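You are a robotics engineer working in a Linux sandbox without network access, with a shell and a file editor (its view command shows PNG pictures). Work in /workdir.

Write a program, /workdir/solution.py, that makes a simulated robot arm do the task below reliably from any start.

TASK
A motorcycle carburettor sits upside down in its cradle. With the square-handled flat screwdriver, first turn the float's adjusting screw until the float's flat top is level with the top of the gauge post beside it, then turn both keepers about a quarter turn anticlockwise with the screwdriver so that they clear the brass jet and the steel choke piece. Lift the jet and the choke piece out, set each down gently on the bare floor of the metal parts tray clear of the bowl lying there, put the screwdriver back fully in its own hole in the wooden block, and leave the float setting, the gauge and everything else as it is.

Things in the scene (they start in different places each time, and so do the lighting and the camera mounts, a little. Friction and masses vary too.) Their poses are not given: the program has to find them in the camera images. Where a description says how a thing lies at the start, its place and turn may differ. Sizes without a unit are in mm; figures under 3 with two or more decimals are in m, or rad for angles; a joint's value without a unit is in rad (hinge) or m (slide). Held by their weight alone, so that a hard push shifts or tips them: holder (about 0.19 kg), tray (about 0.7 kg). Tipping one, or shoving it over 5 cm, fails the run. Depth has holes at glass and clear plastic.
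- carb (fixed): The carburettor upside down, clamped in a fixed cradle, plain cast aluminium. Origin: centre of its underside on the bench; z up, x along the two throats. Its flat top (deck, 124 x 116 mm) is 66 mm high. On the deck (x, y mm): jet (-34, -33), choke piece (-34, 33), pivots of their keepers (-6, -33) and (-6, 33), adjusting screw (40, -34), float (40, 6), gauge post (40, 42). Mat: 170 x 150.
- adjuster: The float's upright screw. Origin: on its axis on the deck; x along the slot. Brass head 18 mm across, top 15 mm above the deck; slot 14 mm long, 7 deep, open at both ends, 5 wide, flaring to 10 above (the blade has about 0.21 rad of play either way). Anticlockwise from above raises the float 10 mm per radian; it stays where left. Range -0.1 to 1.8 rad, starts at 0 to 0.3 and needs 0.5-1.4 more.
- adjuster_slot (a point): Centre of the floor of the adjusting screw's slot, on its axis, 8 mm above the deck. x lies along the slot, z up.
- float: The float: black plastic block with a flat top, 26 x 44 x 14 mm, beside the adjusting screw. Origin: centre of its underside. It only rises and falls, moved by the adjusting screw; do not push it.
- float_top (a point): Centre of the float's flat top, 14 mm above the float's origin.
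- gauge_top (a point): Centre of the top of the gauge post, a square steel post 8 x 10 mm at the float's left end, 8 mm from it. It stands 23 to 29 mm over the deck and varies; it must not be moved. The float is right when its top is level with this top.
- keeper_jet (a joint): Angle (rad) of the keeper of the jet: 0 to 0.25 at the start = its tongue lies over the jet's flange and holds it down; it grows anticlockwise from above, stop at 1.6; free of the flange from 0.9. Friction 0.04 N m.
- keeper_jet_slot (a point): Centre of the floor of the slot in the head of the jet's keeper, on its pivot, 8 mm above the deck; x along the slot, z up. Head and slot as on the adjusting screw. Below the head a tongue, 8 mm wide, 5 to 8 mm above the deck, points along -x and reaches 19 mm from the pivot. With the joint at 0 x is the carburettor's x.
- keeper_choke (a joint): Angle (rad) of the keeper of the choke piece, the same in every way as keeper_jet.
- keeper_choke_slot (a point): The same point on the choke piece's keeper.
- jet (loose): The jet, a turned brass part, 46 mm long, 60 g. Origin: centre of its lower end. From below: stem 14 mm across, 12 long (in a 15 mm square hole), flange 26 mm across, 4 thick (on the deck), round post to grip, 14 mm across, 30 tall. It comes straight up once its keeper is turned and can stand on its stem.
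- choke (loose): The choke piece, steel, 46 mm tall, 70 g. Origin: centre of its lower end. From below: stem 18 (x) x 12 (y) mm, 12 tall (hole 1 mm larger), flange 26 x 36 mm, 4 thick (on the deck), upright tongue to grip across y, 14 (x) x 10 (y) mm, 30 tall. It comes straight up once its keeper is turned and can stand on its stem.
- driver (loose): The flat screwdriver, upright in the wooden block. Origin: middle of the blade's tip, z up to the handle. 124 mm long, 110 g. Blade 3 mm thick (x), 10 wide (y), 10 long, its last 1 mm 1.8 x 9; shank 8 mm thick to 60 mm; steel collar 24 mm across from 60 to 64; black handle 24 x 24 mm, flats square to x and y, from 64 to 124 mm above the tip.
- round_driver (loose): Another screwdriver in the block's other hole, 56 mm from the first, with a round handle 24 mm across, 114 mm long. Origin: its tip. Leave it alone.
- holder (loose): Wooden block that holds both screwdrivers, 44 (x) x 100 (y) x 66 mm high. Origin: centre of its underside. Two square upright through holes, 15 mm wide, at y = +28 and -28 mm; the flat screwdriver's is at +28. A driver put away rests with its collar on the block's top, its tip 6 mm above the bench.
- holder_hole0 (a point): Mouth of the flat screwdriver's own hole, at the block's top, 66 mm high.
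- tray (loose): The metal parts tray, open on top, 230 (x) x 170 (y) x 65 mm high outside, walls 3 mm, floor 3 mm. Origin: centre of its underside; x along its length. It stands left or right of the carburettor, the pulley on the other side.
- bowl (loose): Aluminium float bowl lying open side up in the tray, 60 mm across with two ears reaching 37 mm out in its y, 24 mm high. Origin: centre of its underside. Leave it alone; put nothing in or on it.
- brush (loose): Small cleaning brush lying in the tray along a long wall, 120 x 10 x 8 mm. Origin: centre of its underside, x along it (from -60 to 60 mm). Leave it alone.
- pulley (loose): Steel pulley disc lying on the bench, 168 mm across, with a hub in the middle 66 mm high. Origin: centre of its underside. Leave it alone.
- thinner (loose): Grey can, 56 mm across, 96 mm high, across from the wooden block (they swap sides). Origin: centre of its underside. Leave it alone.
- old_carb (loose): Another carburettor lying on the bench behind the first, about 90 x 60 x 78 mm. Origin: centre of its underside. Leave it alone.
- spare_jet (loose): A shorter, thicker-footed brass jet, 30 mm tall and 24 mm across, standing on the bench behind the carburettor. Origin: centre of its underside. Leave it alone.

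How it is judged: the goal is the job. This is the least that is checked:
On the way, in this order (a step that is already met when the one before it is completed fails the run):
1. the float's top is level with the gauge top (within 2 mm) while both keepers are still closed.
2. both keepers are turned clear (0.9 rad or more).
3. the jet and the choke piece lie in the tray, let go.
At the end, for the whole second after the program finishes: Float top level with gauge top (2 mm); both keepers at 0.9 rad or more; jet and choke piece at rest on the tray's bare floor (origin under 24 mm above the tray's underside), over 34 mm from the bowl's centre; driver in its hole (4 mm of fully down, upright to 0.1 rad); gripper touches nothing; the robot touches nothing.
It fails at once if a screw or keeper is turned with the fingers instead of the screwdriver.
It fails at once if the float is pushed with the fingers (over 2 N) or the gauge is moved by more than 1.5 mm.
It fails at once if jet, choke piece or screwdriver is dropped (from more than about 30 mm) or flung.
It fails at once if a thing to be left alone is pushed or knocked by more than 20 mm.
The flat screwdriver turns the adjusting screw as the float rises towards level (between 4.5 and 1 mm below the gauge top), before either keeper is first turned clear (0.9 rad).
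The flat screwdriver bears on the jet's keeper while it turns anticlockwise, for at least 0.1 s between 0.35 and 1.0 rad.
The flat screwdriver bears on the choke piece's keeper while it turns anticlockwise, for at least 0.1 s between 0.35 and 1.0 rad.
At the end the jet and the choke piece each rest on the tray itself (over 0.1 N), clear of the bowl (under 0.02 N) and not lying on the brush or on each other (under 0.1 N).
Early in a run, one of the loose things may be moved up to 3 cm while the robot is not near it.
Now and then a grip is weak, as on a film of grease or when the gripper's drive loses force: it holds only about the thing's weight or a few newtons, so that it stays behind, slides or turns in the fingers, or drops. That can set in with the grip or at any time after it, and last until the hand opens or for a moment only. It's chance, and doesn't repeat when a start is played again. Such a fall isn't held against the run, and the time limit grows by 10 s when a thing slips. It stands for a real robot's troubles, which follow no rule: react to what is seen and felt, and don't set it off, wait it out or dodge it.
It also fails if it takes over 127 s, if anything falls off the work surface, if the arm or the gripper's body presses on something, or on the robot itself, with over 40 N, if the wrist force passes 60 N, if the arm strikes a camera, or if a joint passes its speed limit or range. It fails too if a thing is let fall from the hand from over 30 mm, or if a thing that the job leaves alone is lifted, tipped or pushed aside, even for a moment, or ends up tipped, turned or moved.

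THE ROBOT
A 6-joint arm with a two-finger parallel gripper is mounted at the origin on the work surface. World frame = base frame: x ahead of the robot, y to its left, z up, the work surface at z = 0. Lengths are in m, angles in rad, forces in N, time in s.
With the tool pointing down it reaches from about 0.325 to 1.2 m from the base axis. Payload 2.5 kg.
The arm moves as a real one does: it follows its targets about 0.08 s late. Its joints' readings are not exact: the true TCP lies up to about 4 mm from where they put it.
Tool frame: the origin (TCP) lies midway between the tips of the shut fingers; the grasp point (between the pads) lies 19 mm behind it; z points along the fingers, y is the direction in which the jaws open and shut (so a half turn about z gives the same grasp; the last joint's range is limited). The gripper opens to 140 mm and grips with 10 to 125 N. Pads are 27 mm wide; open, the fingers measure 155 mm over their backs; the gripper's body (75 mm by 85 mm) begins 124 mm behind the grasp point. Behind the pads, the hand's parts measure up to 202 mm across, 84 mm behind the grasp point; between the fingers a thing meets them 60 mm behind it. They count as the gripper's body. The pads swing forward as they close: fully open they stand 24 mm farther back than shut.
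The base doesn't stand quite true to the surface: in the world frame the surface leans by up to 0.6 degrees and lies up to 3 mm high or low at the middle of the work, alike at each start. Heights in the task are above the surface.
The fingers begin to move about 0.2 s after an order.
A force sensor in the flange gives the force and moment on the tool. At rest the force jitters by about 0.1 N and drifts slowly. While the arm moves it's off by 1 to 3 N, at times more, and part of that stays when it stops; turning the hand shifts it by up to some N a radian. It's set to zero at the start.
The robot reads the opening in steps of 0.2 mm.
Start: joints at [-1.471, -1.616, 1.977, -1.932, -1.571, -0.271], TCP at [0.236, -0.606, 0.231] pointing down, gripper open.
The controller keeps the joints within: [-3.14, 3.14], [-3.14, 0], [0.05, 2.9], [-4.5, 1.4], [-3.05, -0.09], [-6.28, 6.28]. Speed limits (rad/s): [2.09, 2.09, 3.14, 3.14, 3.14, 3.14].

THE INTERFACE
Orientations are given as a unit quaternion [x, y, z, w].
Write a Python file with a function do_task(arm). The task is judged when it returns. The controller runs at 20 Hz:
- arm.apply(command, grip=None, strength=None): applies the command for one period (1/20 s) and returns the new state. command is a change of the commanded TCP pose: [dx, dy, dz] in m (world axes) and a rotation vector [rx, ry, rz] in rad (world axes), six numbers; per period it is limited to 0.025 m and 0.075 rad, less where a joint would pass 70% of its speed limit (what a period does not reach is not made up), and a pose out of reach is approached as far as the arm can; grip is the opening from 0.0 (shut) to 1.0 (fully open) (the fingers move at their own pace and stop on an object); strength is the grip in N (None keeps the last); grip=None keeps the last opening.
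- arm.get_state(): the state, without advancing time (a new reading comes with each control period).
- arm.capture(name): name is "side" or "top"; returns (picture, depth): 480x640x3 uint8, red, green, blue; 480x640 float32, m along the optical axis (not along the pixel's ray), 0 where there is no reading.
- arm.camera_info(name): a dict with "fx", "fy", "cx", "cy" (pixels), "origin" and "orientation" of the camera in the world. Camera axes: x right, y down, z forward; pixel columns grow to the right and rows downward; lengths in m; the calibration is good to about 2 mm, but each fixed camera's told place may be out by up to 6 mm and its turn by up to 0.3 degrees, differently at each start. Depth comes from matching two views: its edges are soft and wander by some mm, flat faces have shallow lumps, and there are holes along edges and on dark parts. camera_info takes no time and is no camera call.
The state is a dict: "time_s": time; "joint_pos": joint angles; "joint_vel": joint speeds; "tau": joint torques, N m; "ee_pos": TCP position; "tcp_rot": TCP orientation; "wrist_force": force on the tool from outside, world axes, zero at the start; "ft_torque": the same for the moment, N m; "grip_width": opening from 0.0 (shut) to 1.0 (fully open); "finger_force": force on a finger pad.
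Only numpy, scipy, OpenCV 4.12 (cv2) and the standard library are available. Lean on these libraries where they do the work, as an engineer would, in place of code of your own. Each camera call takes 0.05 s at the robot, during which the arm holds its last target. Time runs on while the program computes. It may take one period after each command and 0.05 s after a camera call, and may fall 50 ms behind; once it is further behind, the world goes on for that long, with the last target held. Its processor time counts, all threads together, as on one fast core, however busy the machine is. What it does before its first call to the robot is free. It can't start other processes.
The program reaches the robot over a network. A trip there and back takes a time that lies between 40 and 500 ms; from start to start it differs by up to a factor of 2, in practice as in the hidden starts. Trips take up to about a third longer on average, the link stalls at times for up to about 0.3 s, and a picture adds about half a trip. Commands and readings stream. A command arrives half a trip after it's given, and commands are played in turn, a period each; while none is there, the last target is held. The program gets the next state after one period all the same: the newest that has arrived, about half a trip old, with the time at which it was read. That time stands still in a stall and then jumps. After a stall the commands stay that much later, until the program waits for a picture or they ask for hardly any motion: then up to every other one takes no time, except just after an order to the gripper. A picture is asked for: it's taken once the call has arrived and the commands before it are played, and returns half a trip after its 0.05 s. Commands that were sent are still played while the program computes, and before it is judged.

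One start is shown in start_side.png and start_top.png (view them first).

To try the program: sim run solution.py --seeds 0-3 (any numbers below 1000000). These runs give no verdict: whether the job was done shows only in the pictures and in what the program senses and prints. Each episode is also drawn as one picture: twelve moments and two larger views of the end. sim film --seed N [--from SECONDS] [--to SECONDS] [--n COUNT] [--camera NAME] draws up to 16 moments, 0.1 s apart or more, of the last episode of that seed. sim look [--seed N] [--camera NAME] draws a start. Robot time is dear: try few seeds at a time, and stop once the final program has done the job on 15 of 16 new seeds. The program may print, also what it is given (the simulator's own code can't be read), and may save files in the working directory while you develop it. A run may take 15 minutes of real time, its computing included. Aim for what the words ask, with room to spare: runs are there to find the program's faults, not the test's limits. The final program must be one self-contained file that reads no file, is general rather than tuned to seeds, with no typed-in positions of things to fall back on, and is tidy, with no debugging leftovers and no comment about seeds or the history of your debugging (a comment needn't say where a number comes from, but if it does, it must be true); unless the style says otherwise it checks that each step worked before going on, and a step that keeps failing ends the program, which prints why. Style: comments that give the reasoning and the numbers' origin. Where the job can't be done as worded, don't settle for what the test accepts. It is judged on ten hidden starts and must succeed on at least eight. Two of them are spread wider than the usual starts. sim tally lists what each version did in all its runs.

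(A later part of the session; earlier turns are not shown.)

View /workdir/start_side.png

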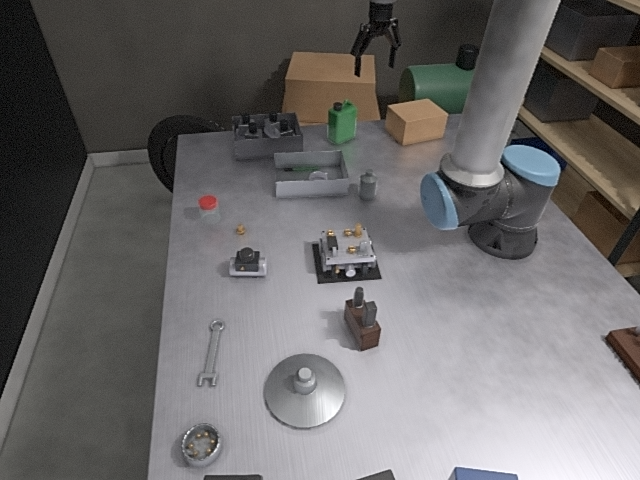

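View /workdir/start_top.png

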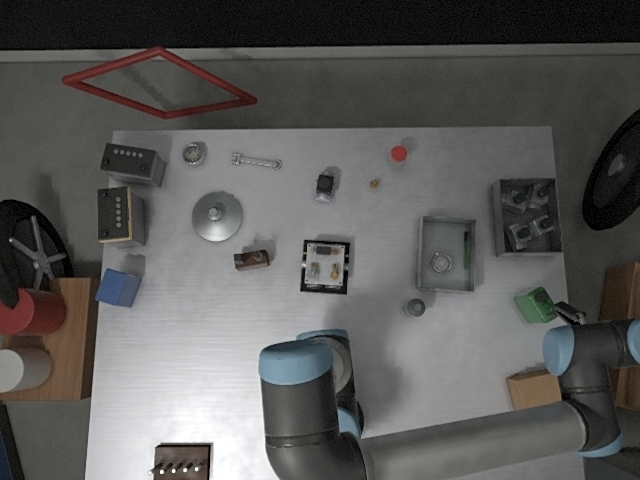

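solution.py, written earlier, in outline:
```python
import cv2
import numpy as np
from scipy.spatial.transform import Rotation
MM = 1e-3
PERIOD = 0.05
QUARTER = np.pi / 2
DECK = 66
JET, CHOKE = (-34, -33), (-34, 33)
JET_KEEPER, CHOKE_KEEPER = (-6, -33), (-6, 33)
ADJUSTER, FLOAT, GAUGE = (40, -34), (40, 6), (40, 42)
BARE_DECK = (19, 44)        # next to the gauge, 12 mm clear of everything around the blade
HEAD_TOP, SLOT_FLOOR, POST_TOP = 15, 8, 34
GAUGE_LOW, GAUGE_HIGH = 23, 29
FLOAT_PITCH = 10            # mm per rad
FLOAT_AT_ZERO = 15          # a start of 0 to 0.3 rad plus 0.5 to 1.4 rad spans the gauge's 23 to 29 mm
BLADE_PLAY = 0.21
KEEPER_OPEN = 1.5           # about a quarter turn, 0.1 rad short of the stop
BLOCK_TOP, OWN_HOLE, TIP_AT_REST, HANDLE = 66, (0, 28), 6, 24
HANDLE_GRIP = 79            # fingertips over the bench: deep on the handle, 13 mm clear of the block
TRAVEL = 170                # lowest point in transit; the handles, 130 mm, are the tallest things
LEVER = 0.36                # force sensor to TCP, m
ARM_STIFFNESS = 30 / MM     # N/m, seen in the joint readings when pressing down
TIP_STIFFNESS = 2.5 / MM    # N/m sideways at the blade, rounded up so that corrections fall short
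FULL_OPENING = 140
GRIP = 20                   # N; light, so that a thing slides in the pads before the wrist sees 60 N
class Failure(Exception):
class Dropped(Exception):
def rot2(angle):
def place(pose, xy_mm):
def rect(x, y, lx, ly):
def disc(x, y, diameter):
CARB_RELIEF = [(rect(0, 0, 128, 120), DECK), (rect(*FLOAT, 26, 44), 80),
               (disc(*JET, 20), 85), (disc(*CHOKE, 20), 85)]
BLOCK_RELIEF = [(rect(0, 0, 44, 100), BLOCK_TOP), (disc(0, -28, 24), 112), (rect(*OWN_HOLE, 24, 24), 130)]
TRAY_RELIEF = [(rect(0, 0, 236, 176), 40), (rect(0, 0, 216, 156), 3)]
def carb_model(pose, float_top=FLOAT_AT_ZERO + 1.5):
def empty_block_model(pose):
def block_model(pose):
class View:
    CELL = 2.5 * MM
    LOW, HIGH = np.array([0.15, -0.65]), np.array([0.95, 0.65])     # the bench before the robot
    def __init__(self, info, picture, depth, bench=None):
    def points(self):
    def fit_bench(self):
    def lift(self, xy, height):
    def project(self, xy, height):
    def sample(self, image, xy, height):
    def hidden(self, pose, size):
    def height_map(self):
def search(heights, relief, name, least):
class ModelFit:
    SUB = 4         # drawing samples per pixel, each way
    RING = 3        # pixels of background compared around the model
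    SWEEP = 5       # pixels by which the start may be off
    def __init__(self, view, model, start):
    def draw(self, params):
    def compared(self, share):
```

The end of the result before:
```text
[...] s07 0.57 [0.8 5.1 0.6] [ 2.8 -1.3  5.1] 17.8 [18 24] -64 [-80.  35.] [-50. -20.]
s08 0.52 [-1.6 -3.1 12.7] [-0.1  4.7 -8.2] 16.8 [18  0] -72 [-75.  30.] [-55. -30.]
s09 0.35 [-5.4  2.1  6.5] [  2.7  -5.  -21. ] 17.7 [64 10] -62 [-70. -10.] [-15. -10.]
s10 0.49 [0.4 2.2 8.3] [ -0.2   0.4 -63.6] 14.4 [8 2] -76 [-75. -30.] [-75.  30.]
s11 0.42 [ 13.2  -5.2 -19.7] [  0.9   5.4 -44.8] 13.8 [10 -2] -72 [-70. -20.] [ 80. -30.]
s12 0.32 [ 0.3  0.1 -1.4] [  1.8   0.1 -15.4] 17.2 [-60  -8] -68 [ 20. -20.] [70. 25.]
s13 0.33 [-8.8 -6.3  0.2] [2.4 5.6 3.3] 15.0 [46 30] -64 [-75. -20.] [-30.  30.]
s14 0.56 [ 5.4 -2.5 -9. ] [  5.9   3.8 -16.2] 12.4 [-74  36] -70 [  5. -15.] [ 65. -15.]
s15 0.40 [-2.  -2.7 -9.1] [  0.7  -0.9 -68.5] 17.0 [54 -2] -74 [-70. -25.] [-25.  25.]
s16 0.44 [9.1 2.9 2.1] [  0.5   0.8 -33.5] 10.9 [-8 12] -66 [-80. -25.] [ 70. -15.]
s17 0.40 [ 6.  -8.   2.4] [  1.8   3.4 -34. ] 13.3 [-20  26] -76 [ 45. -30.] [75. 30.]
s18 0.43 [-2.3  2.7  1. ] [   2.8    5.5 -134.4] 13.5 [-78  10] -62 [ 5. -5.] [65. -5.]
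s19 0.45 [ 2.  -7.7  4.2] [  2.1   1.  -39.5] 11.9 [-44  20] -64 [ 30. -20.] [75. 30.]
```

```bash
cd /workdir; cat solution.py truth.py wrap.py > dev.py; sim run dev.py --seeds 0-1
```

```text
seed 0: ran (108.05 s, 0.4 s of it while the program computed)
  peaks (forces smoothed over 0.04 s; joint_speed as a share of its limit): {'wrist_N': 26.21, 'joint_speed': 0.54}
  printed:
    log 0.24578
      6.7 s  jet felt [ 0.1 -3.9] mm from where it was seen
     10.6 s  jet felt [-4.1 -0.1] mm from where it was seen
     12.6 s  block shift 0.1 mm, fit 0.61
     17.4 s  screwdriver taken
     22.7 s  deck 0.73 peak 13.2
     26.5 s  gauge felt 27.8 mm over the deck, peak 7.0
     31.9 s  floor 0.1800521923235321 peak 14.9 moved [ 0.  -0.5]
     35.7 s  torque 0.050 at [ 39.8 -34.8]
     37.3 s  float seen to rise 5.0 mm from 13.9; expected 11.3
     44.1 s  TRUTH float 26.38 peak 4.2
     49.0 s  floor 0.07107010734413999 peak 14.5 moved [-0.1 -0.2]
     53.2 s  torque 0.036 at [ -6.5 -33.9]
     53.2 s  jet's keeper turned clear
     59.2 s  floor -0.06280571103078891 peak 13.3 moved [ 0.  -0.7]
     63.4 s  torque 0.031 at [-6.3 31.9]
     63.4 s  choke piece's keeper turned clear
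     65.2 s  block shift 1.2 mm, fit 0.63
     73.3 s  home -0.5632412505021528 peak 24.3 moved [0. 0.]
     74.6 s  screwdriver put back
     90.0 s  tray -0.05119426798266824 peak 18.6
     91.7 s  jet set down
    103.1 s  tray 0.03716719164906929 peak 17.8
    104.8 s  choke piece set down
    force dips [(6.97, 0.1), (10.88, 0.0)]
seed 1: ran (115.31 s, 1.25 s of it while the program computed)
  peaks (forces smoothed over 0.04 s; joint_speed as a share of its limit): {'wrist_N': 29.04, 'joint_speed': 0.6}
  printed:
    log 0.22832
      6.8 s  jet felt [ 0.4 -4.6] mm from where it was seen
     11.0 s  jet felt [-0. -0.] mm from where it was seen
     12.3 s  block shift 0.4 mm, fit 0.69
     15.6 s  no firm grip on the screwdriver
     19.9 s  screwdriver taken
     25.2 s  deck 0.16 peak 12.5
     29.3 s  gauge felt 27.1 mm over the deck, peak 7.0
     34.3 s  floor 0.1873059464404525 peak 13.0 moved [-0.1 -0.2]
     38.0 s  torque 0.054 at [ 40.5 -35.2]
     39.5 s  float seen to rise 7.1 mm from 13.4; expected 10.6
     46.9 s  TRUTH float 25.75 peak 4.4
     51.9 s  floor 0.029652912585859115 peak 12.5 moved [-0.1  0. ]
     56.1 s  torque 0.062 at [ -5.7 -33.9]
     56.1 s  jet's keeper turned clear
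     62.0 s  floor -0.08229800977088697 peak 14.8 moved [-0.1  0. ]
     66.2 s  torque 0.054 at [-5.6 31.7]
     66.2 s  choke piece's keeper turned clear
     67.7 s  block shift 4.3 mm, fit 0.65
     71.8 s  block shift 21.9 mm, fit 0.43
     84.9 s  home -5.663898499191383 peak 22.1 moved [0. 0.]
     86.2 s  screwdriver put back
     98.0 s  tray 0.9725104865470346 peak 13.8
     99.7 s  jet set down
    110.5 s  tray 1.0707245814673902 peak 14.7
    112.2 s  choke piece set down
    force dips [(7.12, 0.0), (11.18, 8.3), (14.7, 6.0)]
seed 0 drawn, picture: /workdir/pics/film_26_0.png
seed 1 drawn, picture: /workdir/pics/film_26_1.png
2 run
```

```bash
cd /workdir; cat > prof.py <<'E'
import pickle,sys,itertools,numpy as np
L,P=pickle.load(open('logs/%s.pk'%sys.argv[1],'rb'))
t=0;out=[]
for k,g in itertools.groupby(L,key=lambda s:s['tag']):
    g=list(g); out.append('%s %.1f'%('<'.join(k.split('<')[:2]),len(g)*.05))
print(' | '.join(out)); print(len(L)*.05,L[-1]['time_s'],len(P))
E
python3 prof.py 0.24578
python3 - <<'E'
import pickle,numpy as np,cv2
from scipy.spatial.transform import Rotation as R
from solution import *
np.set_printoptions(precision=2,suppress=True,linewidth=200)
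rows=[]
for n in ('0.24578','0.22832'):
    L,P=pickle.load(open('/workdir/logs/%s.pk'%n,'rb'))
    i=[k for k,s in enumerate(L) if s['tag'].startswith('turn_blade')][0]
    for k in range(i+3,i+84,3):
        S=L[k:k+3]; m=R.from_quat(S[1]['tcp_rot']).as_matrix()
        print('%.2f:%.0f'%(np.arctan2(m[1,0],m[0,0]),1e3*np.mean([s['ft_torque'][2] for s in S])),end=' ')
    print()
    print([(p[0],L[p[3]-1]['time_s']) for p in P])
    ims=[cv2.resize(p[2][0][...,::-1],(480,360)) for p in P[2:]]; ims+=[ims[0]*0]*(12-len(ims))
    rows+=[np.hstack(ims[:4]),np.hstack(ims[4:8])]+([np.hstack(ims[8:])] if len(P)>10 else [])
cv2.imwrite('o.png',np.vstack(rows))
E
```

View /workdir/o.png

```text
register<run 0.1 | move<register 2.9 | settle<feel_post 0.5 | mean<feel_post 0.2 | feel_post<register 1.6 | wait<feel_post 0.3 | move<register 1.4 | settle<feel_post 0.5 | mean<feel_post 0.2 | feel_post<register 1.6 | wait<feel_post 0.3 | move<register 0.5 | take_driver<run 0.1 | move<take_driver 1.5 | move<grasp 0.6 | close_on<grasp 1.0 | wait<close_on 0.1 | mean<firm 0.2 | move<firm 0.2 | wait<firm 0.1 | firm<grasp 0.1 | mean_peak<firm 0.6 | move<take_driver 1.0 | settle<take_driver 0.5 | move<run 1.5 | move<hover 1.1 | settle<touch 0.5 | mean<touch 0.2 | touch<feel_deck 1.6 | back_off<touch 0.6 | move<feel_gauge 0.6 | settle<touch 0.6 | mean<touch 0.2 | touch<feel_gauge 2.0 | back_off<touch 0.5 | move<hover 1.0 | settle<seat_blade 0.7 | mean<seat_blade 0.2 | mean<touch 0.2 | touch<seat_blade 2.9 | back_off<touch 0.6 | turn_blade<set_float 2.6 | mean<turn_blade 0.2 | move<turn_blade 0.4 | settle<turn_blade 0.5 | mean<turn_blade 0.2 | move<hover 1.6 | move<hover 0.7 | settle<touch 0.5 | mean<touch 0.2 | touch<_ok 4.3 | back_off<touch 0.6 | move<hover 0.9 | settle<seat_blade 0.5 | mean<seat_blade 0.2 | mean<touch 0.2 | touch<seat_blade 2.7 | back_off<touch 0.6 | turn_blade<open_keeper 2.9 | mean<turn_blade 0.2 | move<turn_blade 0.4 | settle<turn_blade 0.5 | mean<turn_blade 0.2 | move<hover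 1.9 | settle<seat_blade 0.5 | mean<seat_blade 0.2 | mean<touch 0.2 | touch<seat_blade 2.7 | back_off<touch 0.6 | turn_blade<open_keeper 2.9 | mean<turn_blade 0.2 | move<turn_blade 0.4 | settle<turn_blade 0.5 | mean<turn_blade 0.2 | move<return_driver 2.7 | settle<return_driver 0.5 | mean<return_driver 0.2 | mean<touch 0.2 | touch<return_driver 5.2 | back_off<touch 0.6 | release<return_driver 0.7 | move<return_driver 0.6 | move<look_down_on 2.1 | move_part<run 0.1 | move<move_part 1.5 | move<grasp 0.6 | close_on<grasp 1.2 | wait<close_on 0.1 | mean<firm 0.2 | move<firm 0.2 | wait<firm 0.1 | firm<grasp 0.1 | mean_peak<firm 0.6 | move<move_part 3.0 | settle<touch 0.5 | mean<touch 0.2 | touch<move_part 3.4 | back_off<touch 0.6 | move<move_part 0.2 | release<move_part 0.7 | move<move_part 0.9 | move_part<run 0.1 | move<move_part 1.0 | move<grasp 0.6 | close_on<grasp 1.2 | wait<close_on 0.1 | mean<firm 0.2 | move<firm 0.2 | wait<firm 0.1 | firm<grasp 0.1 | mean_peak<firm 0.6 | move<move_part 3.0 | settle<touch 0.6 | mean<touch 0.2 | touch<move_part 3.3 | back_off<touch 0.6 | move<move_part 0.2 | release<move_part 0.7 | move<move_part 0.9 | settle<run 0.5
100.85000000000001 105.3333 9
0.17:52 0.17:61 0.23:61 0.33:63 0.43:74 0.55:74 0.65:37 0.76:43 0.86:39 0.96:51 1.07:50 1.18:63 1.28:53 1.39:56 1.48:71 1.50:60 1.50:58 1.50:66 1.50:64 1.50:72 1.50:73 1.42:107 1.31:93 1.29:106 1.29:115 1.29:115 1.29:111 
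[('top', 105.3333), ('side', 105.3333), ('side', 12.625), ('side', 37.325), ('side', 65.2), ('top', 74.6083), ('top', 77.3417), ('side', 105.3333), ('top', 105.3333)]
0.23:81 0.23:83 0.30:81 0.40:95 0.49:100 0.62:73 0.72:61 0.82:44 0.93:58 1.04:57 1.14:53 1.25:61 1.35:46 1.46:45 1.50:49 1.50:43 1.50:47 1.50:34 1.50:41 1.50:49 1.45:85 1.33:77 1.29:93 1.29:102 1.29:100 1.29:99 1.29:102 
[('top', 112.65), ('side', 112.65), ('side', 12.275), ('side', 39.55), ('side', 67.7417), ('top', 67.7417), ('top', 70.0083), ('side', 70.0083), ('side', 71.775), ('top', 71.775), ('top', 74.4833), ('side', 74.4833), ('top', 86.2167), ('side', 112.65), ('top', 112.65)]
Traceback (most recent call last):
  File "<stdin>", line 16, in <module>
ValueError: all the input array dimensions except for the concatenation axis must match exactly, but along dimension 1, the array at index 0 has size 1920 and the array at index 4 has size 2400
```

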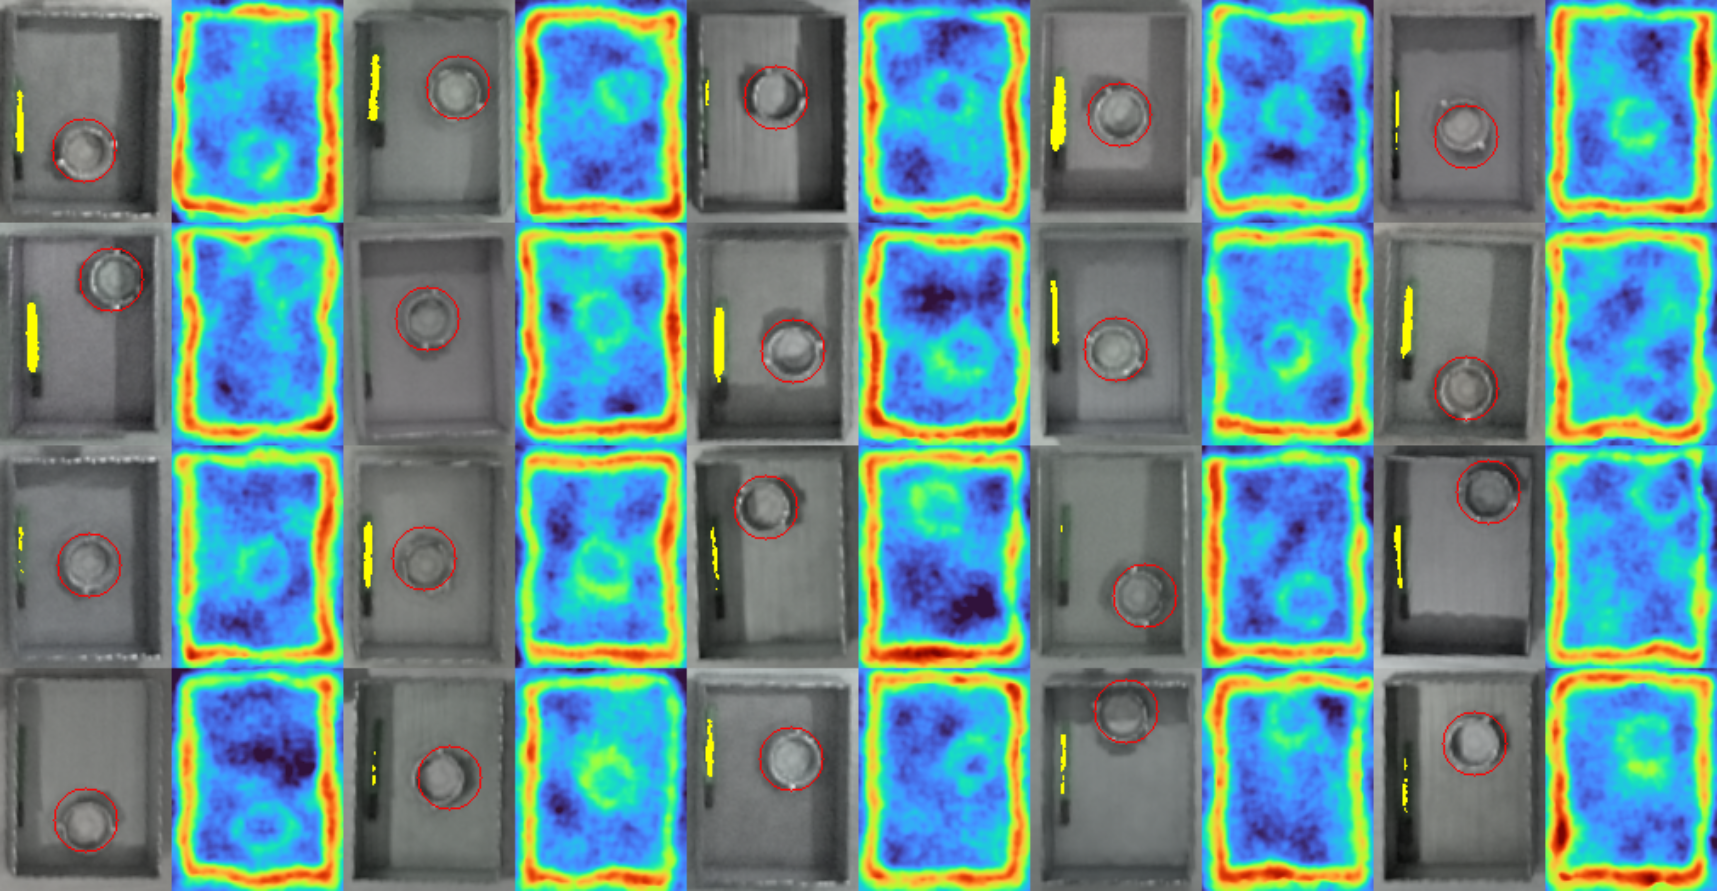

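```bash
cd /workdir; cat > tr.py <<'E'
import pickle,sys,numpy as np
from scipy.spatial.transform import Rotation as R
L,P=pickle.load(open('logs/%s.pk'%sys.argv[1],'rb')); a,b,st=float(sys.argv[2]),float(sys.argv[3]),int(sys.argv[4]); last=None
for s in [s for s in L if a<=s['time_s']<=b][::st]:
    m=R.from_quat(s['tcp_rot']).as_matrix(); t=s['ft_torque']
    print('%.2f z%.1f/%.1f y%.2f fz%.1f t%.2f,%.2f,%.3f w%.1f f%.1f'%(s['time_s'],s['cmd'][2]*1e3,s['ee_pos'][2]*1e3,np.arctan2(m[1,0],m[0,0]),s['wrist_force'][2],*t,s['grip_width']*140,s['finger_force']),s['tag'] if s['tag']!=last else ''); last=s['tag']
E
cat > pics.py <<'E'
import pickle,sys,numpy as np,cv2
L,P=pickle.load(open('logs/%s.pk'%sys.argv[1],'rb'))
print([(i,p[0],round(L[max(p[3]-1,0)]['time_s'],1)) for i,p in enumerate(P)])
ims=[cv2.resize((P[int(i)][2][0][110:410,120:520,::-1]/255.)**.75*255,(600,450)).astype(np.uint8) for i in sys.argv[2:]]
ims+=[ims[0]*0]*(-len(ims)%3)
cv2.imwrite('o.png',np.vstack([np.hstack(ims[i:i+3]) for i in range(0,len(ims),3)]))
E
python3 tr.py 0.22832 14.2 17 2; python3 tr.py 0.22832 78.5 86 4; python3 pics.py 0.22832 3 4 5 6 7 8 12 13 14;python3 - <<'E'
import pickle,numpy as np
for n in ('0.24578','0.22832'):
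    L,P=pickle.load(open('/workdir/logs/%s.pk'%n,'rb'))
    F=np.array([np.linalg.norm(s['wrist_force']) for s in L])
    print([(round(L[i]['time_s'],1),L[i]['tag'][:25],round(F[i])) for i in range(5,len(F)-5) if F[i]>17 and F[i]==F[i-5:i+5].max()])
E
```

View /workdir/o.png

```text
14.20 z78.3/78.3 y1.51 fz-0.0 t0.04,0.02,0.083 w36.5 f0.0 close_on<grasp<take_driver
14.28 z78.3/78.3 y1.51 fz0.1 t0.00,0.01,0.080 w31.2 f0.0 
14.40 z78.3/78.3 y1.51 fz0.1 t-0.01,0.08,0.085 w24.3 f0.2 
14.51 z78.3/78.3 y1.51 fz0.6 t0.02,-0.03,0.091 w23.6 f19.6 wait<close_on<grasp
14.60 z78.3/78.4 y1.51 fz0.6 t0.02,-0.04,0.099 w23.6 f19.6 mean<firm<grasp
14.70 z78.3/78.3 y1.51 fz0.0 t0.02,0.03,0.105 w23.9 f6.0 
14.79 z77.4/78.3 y1.51 fz0.3 t0.03,0.02,0.091 w23.9 f2.9 move<firm<grasp
14.91 z77.1/78.3 y1.51 fz0.3 t0.05,0.00,0.089 w23.9 f2.8 wait<firm<grasp
14.99 z78.3/78.3 y1.51 fz0.2 t0.03,0.01,0.084 w23.9 f2.8 firm<grasp<take_driver
15.11 z78.3/78.3 y1.51 fz0.3 t0.06,0.03,0.096 w23.9 f2.8 mean_peak<firm<grasp
15.21 z78.3/77.8 y1.51 fz-0.0 t0.03,0.06,0.075 w23.9 f2.8 
15.31 z78.3/77.2 y1.51 fz-0.2 t0.02,-0.04,0.088 w23.9 f2.8 
15.41 z78.3/77.6 y1.51 fz-0.4 t0.04,0.03,0.091 w23.9 f2.7 
15.50 z78.3/78.2 y1.51 fz-0.5 t0.03,0.05,0.075 w23.9 f2.7 
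15.61 z78.3/78.3 y1.51 fz-0.4 t0.02,-0.01,0.088 w23.9 f2.7 
15.71 z78.3/78.3 y1.51 fz-0.6 t0.01,-0.03,0.088 w23.9 f2.7 release<grasp<take_driver
15.80 z78.3/78.3 y1.51 fz-0.6 t0.01,-0.01,0.086 w23.9 f2.7 
15.90 z78.3/78.3 y1.51 fz-0.4 t0.01,-0.03,0.090 w23.9 f2.7 
16.00 z78.3/78.3 y1.51 fz-0.6 t0.01,-0.03,0.073 w23.9 f2.7 
16.11 z78.3/78.3 y1.51 fz-0.4 t0.03,-0.02,0.101 w23.9 f2.7 
16.21 z78.3/78.3 y1.51 fz-0.3 t0.03,0.05,0.106 w29.8 f0.0 
16.30 z78.3/78.3 y1.51 fz-0.3 t0.03,0.03,0.083 w47.7 f0.0 
16.41 z78.3/78.3 y1.51 fz-0.0 t0.04,0.02,0.075 w48.0 f0.0 close_on<grasp<take_driver
16.51 z78.3/78.3 y1.51 fz-0.2 t0.03,0.02,0.084 w48.0 f0.0 
16.61 z78.3/78.3 y1.51 fz-0.2 t0.03,0.02,0.068 w48.0 f0.0 
16.70 z78.3/78.3 y1.51 fz-0.3 t0.03,0.02,0.090 w48.0 f0.0 
16.80 z78.3/78.3 y1.51 fz-0.4 t0.01,0.02,0.076 w48.0 f0.0 
16.90 z78.3/78.3 y1.51 fz-0.3 t0.03,-0.00,0.073 w45.7 f0.0 
78.51 z137.1/140.6 y1.51 fz-0.2 t0.05,0.01,0.077 w23.6 f19.8 touch<return_driver<run
78.71 z135.5/139.0 y1.51 fz-0.4 t0.04,0.02,0.088 w23.6 f19.8 
78.92 z133.9/137.3 y1.51 fz-0.4 t0.04,0.02,0.091 w23.6 f19.8 
79.12 z132.3/135.7 y1.51 fz-0.6 t0.04,-0.00,0.088 w23.6 f19.8 
79.32 z129.1/134.1 y1.51 fz-0.5 t0.05,0.02,0.090 w23.6 f19.8 
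79.52 z121.1/132.6 y1.51 fz-0.2 t0.06,0.02,0.092 w23.6 f19.8 
79.72 z113.1/130.1 y1.51 fz0.5 t0.05,0.01,0.079 w23.6 f19.8 
79.92 z105.1/122.8 y1.51 fz-0.4 t0.06,0.01,0.107 w23.6 f19.8 
80.12 z97.1/114.7 y1.51 fz-0.3 t0.04,0.03,0.101 w23.6 f19.8 
80.31 z89.1/107.1 y1.51 fz-0.7 t0.04,0.00,0.075 w23.6 f19.8 
80.50 z83.1/99.4 y1.51 fz-0.4 t0.05,0.01,0.095 w23.6 f19.8 
80.72 z83.1/90.8 y1.51 fz-0.4 t0.05,0.01,0.097 w23.6 f19.8 
80.90 z82.9/83.8 y1.51 fz-1.5 t0.05,0.03,0.098 w23.6 f19.8 
81.09 z82.1/83.0 y1.51 fz-0.4 t0.04,0.02,0.098 w23.6 f19.8 
81.31 z81.3/83.0 y1.51 fz-0.3 t0.03,0.02,0.093 w23.6 f19.8 
81.52 z80.5/82.2 y1.51 fz-0.4 t0.03,0.01,0.080 w23.6 f19.8 
81.72 z79.7/81.4 y1.51 fz-0.1 t0.05,0.02,0.105 w23.6 f19.8 
81.92 z78.9/80.6 y1.51 fz-0.4 t0.07,0.01,0.101 w23.6 f19.8 
82.12 z78.1/79.8 y1.51 fz-0.3 t0.03,0.02,0.079 w23.6 f19.8 
82.32 z77.3/79.0 y1.51 fz-0.2 t0.04,0.01,0.083 w23.6 f19.8 
82.52 z76.5/78.2 y1.51 fz-0.6 t0.04,0.03,0.082 w23.6 f19.8 
82.72 z75.7/77.4 y1.51 fz-0.1 t0.03,0.01,0.088 w23.6 f19.8 
82.91 z74.9/76.7 y1.51 fz-0.1 t0.05,0.02,0.087 w23.6 f19.8 
83.12 z74.1/75.8 y1.51 fz-0.7 t0.04,0.01,0.084 w23.6 f19.8 
83.32 z73.3/75.0 y1.51 fz-0.9 t0.04,0.01,0.094 w23.6 f19.8 
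83.51 z72.5/74.3 y1.51 fz-1.3 t0.04,0.04,0.078 w23.6 f19.8 
83.61 z71.7/73.9 y1.51 fz-1.1 t0.05,0.01,0.068 w23.6 f19.8 
83.92 z70.9/72.7 y1.51 fz-1.1 t0.04,0.01,0.094 w23.6 f19.8 
84.11 z70.1/72.1 y1.51 fz-0.7 t0.04,0.03,0.084 w23.6 f19.8 
84.32 z69.3/71.3 y1.51 fz2.7 t0.23,0.13,0.095 w23.6 f20.2 
84.52 z72.0/71.1 y1.51 fz11.3 t1.06,0.45,0.081 w23.6 f21.1 back_off<touch<return_driver
84.72 z72.0/70.8 y1.51 fz20.6 t1.75,0.74,0.091 w23.6 f21.8 
84.91 z72.0/71.8 y1.51 fz-0.1 t0.06,0.00,0.091 w23.6 f19.9 
85.12 z72.0/71.9 y1.51 fz-0.5 t0.05,0.02,0.087 w23.6 f19.9 release<return_driver<run
85.32 z72.0/71.9 y1.51 fz-0.5 t0.03,0.00,0.102 w23.6 f19.9 
85.52 z72.0/71.9 y1.51 fz0.2 t0.04,-0.00,0.077 w33.6 f0.0 
85.72 z79.3/72.0 y1.51 fz0.3 t0.04,0.02,0.089 w48.0 f0.0 move<return_driver<run
85.91 z121.0/72.0 y1.51 fz0.2 t0.04,0.02,0.093 w48.0 f0.0 
[(0, 'top', 1.8), (1, 'side', 1.8), (2, 'side', 12.3), (3, 'side', 39.5), (4, 'side', 67.7), (5, 'top', 67.7), (6, 'top', 70.0), (7, 'side', 70.0), (8, 'side', 71.8), (9, 'top', 71.8), (10, 'top', 74.5), (11, 'side', 74.5), (12, 'top', 86.2), (13, 'side', 112.7), (14, 'top', 112.7)]
[(15.7, 'mean_peak<firm<grasp', 23), (73.2, 'back_off<touch<return_dri', 28), (82.2, 'mean_peak<firm<grasp', 21), (89.8, 'back_off<touch<move_part', 21), (95.3, 'mean_peak<firm<grasp', 33), (103.0, 'back_off<touch<move_part', 20)]
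[(18.2, 'mean_peak<firm<grasp', 23), (84.8, 'back_off<touch<return_dri', 25), (90.9, 'mean_peak<firm<grasp', 19), (103.2, 'mean_peak<firm<grasp', 31)]
```

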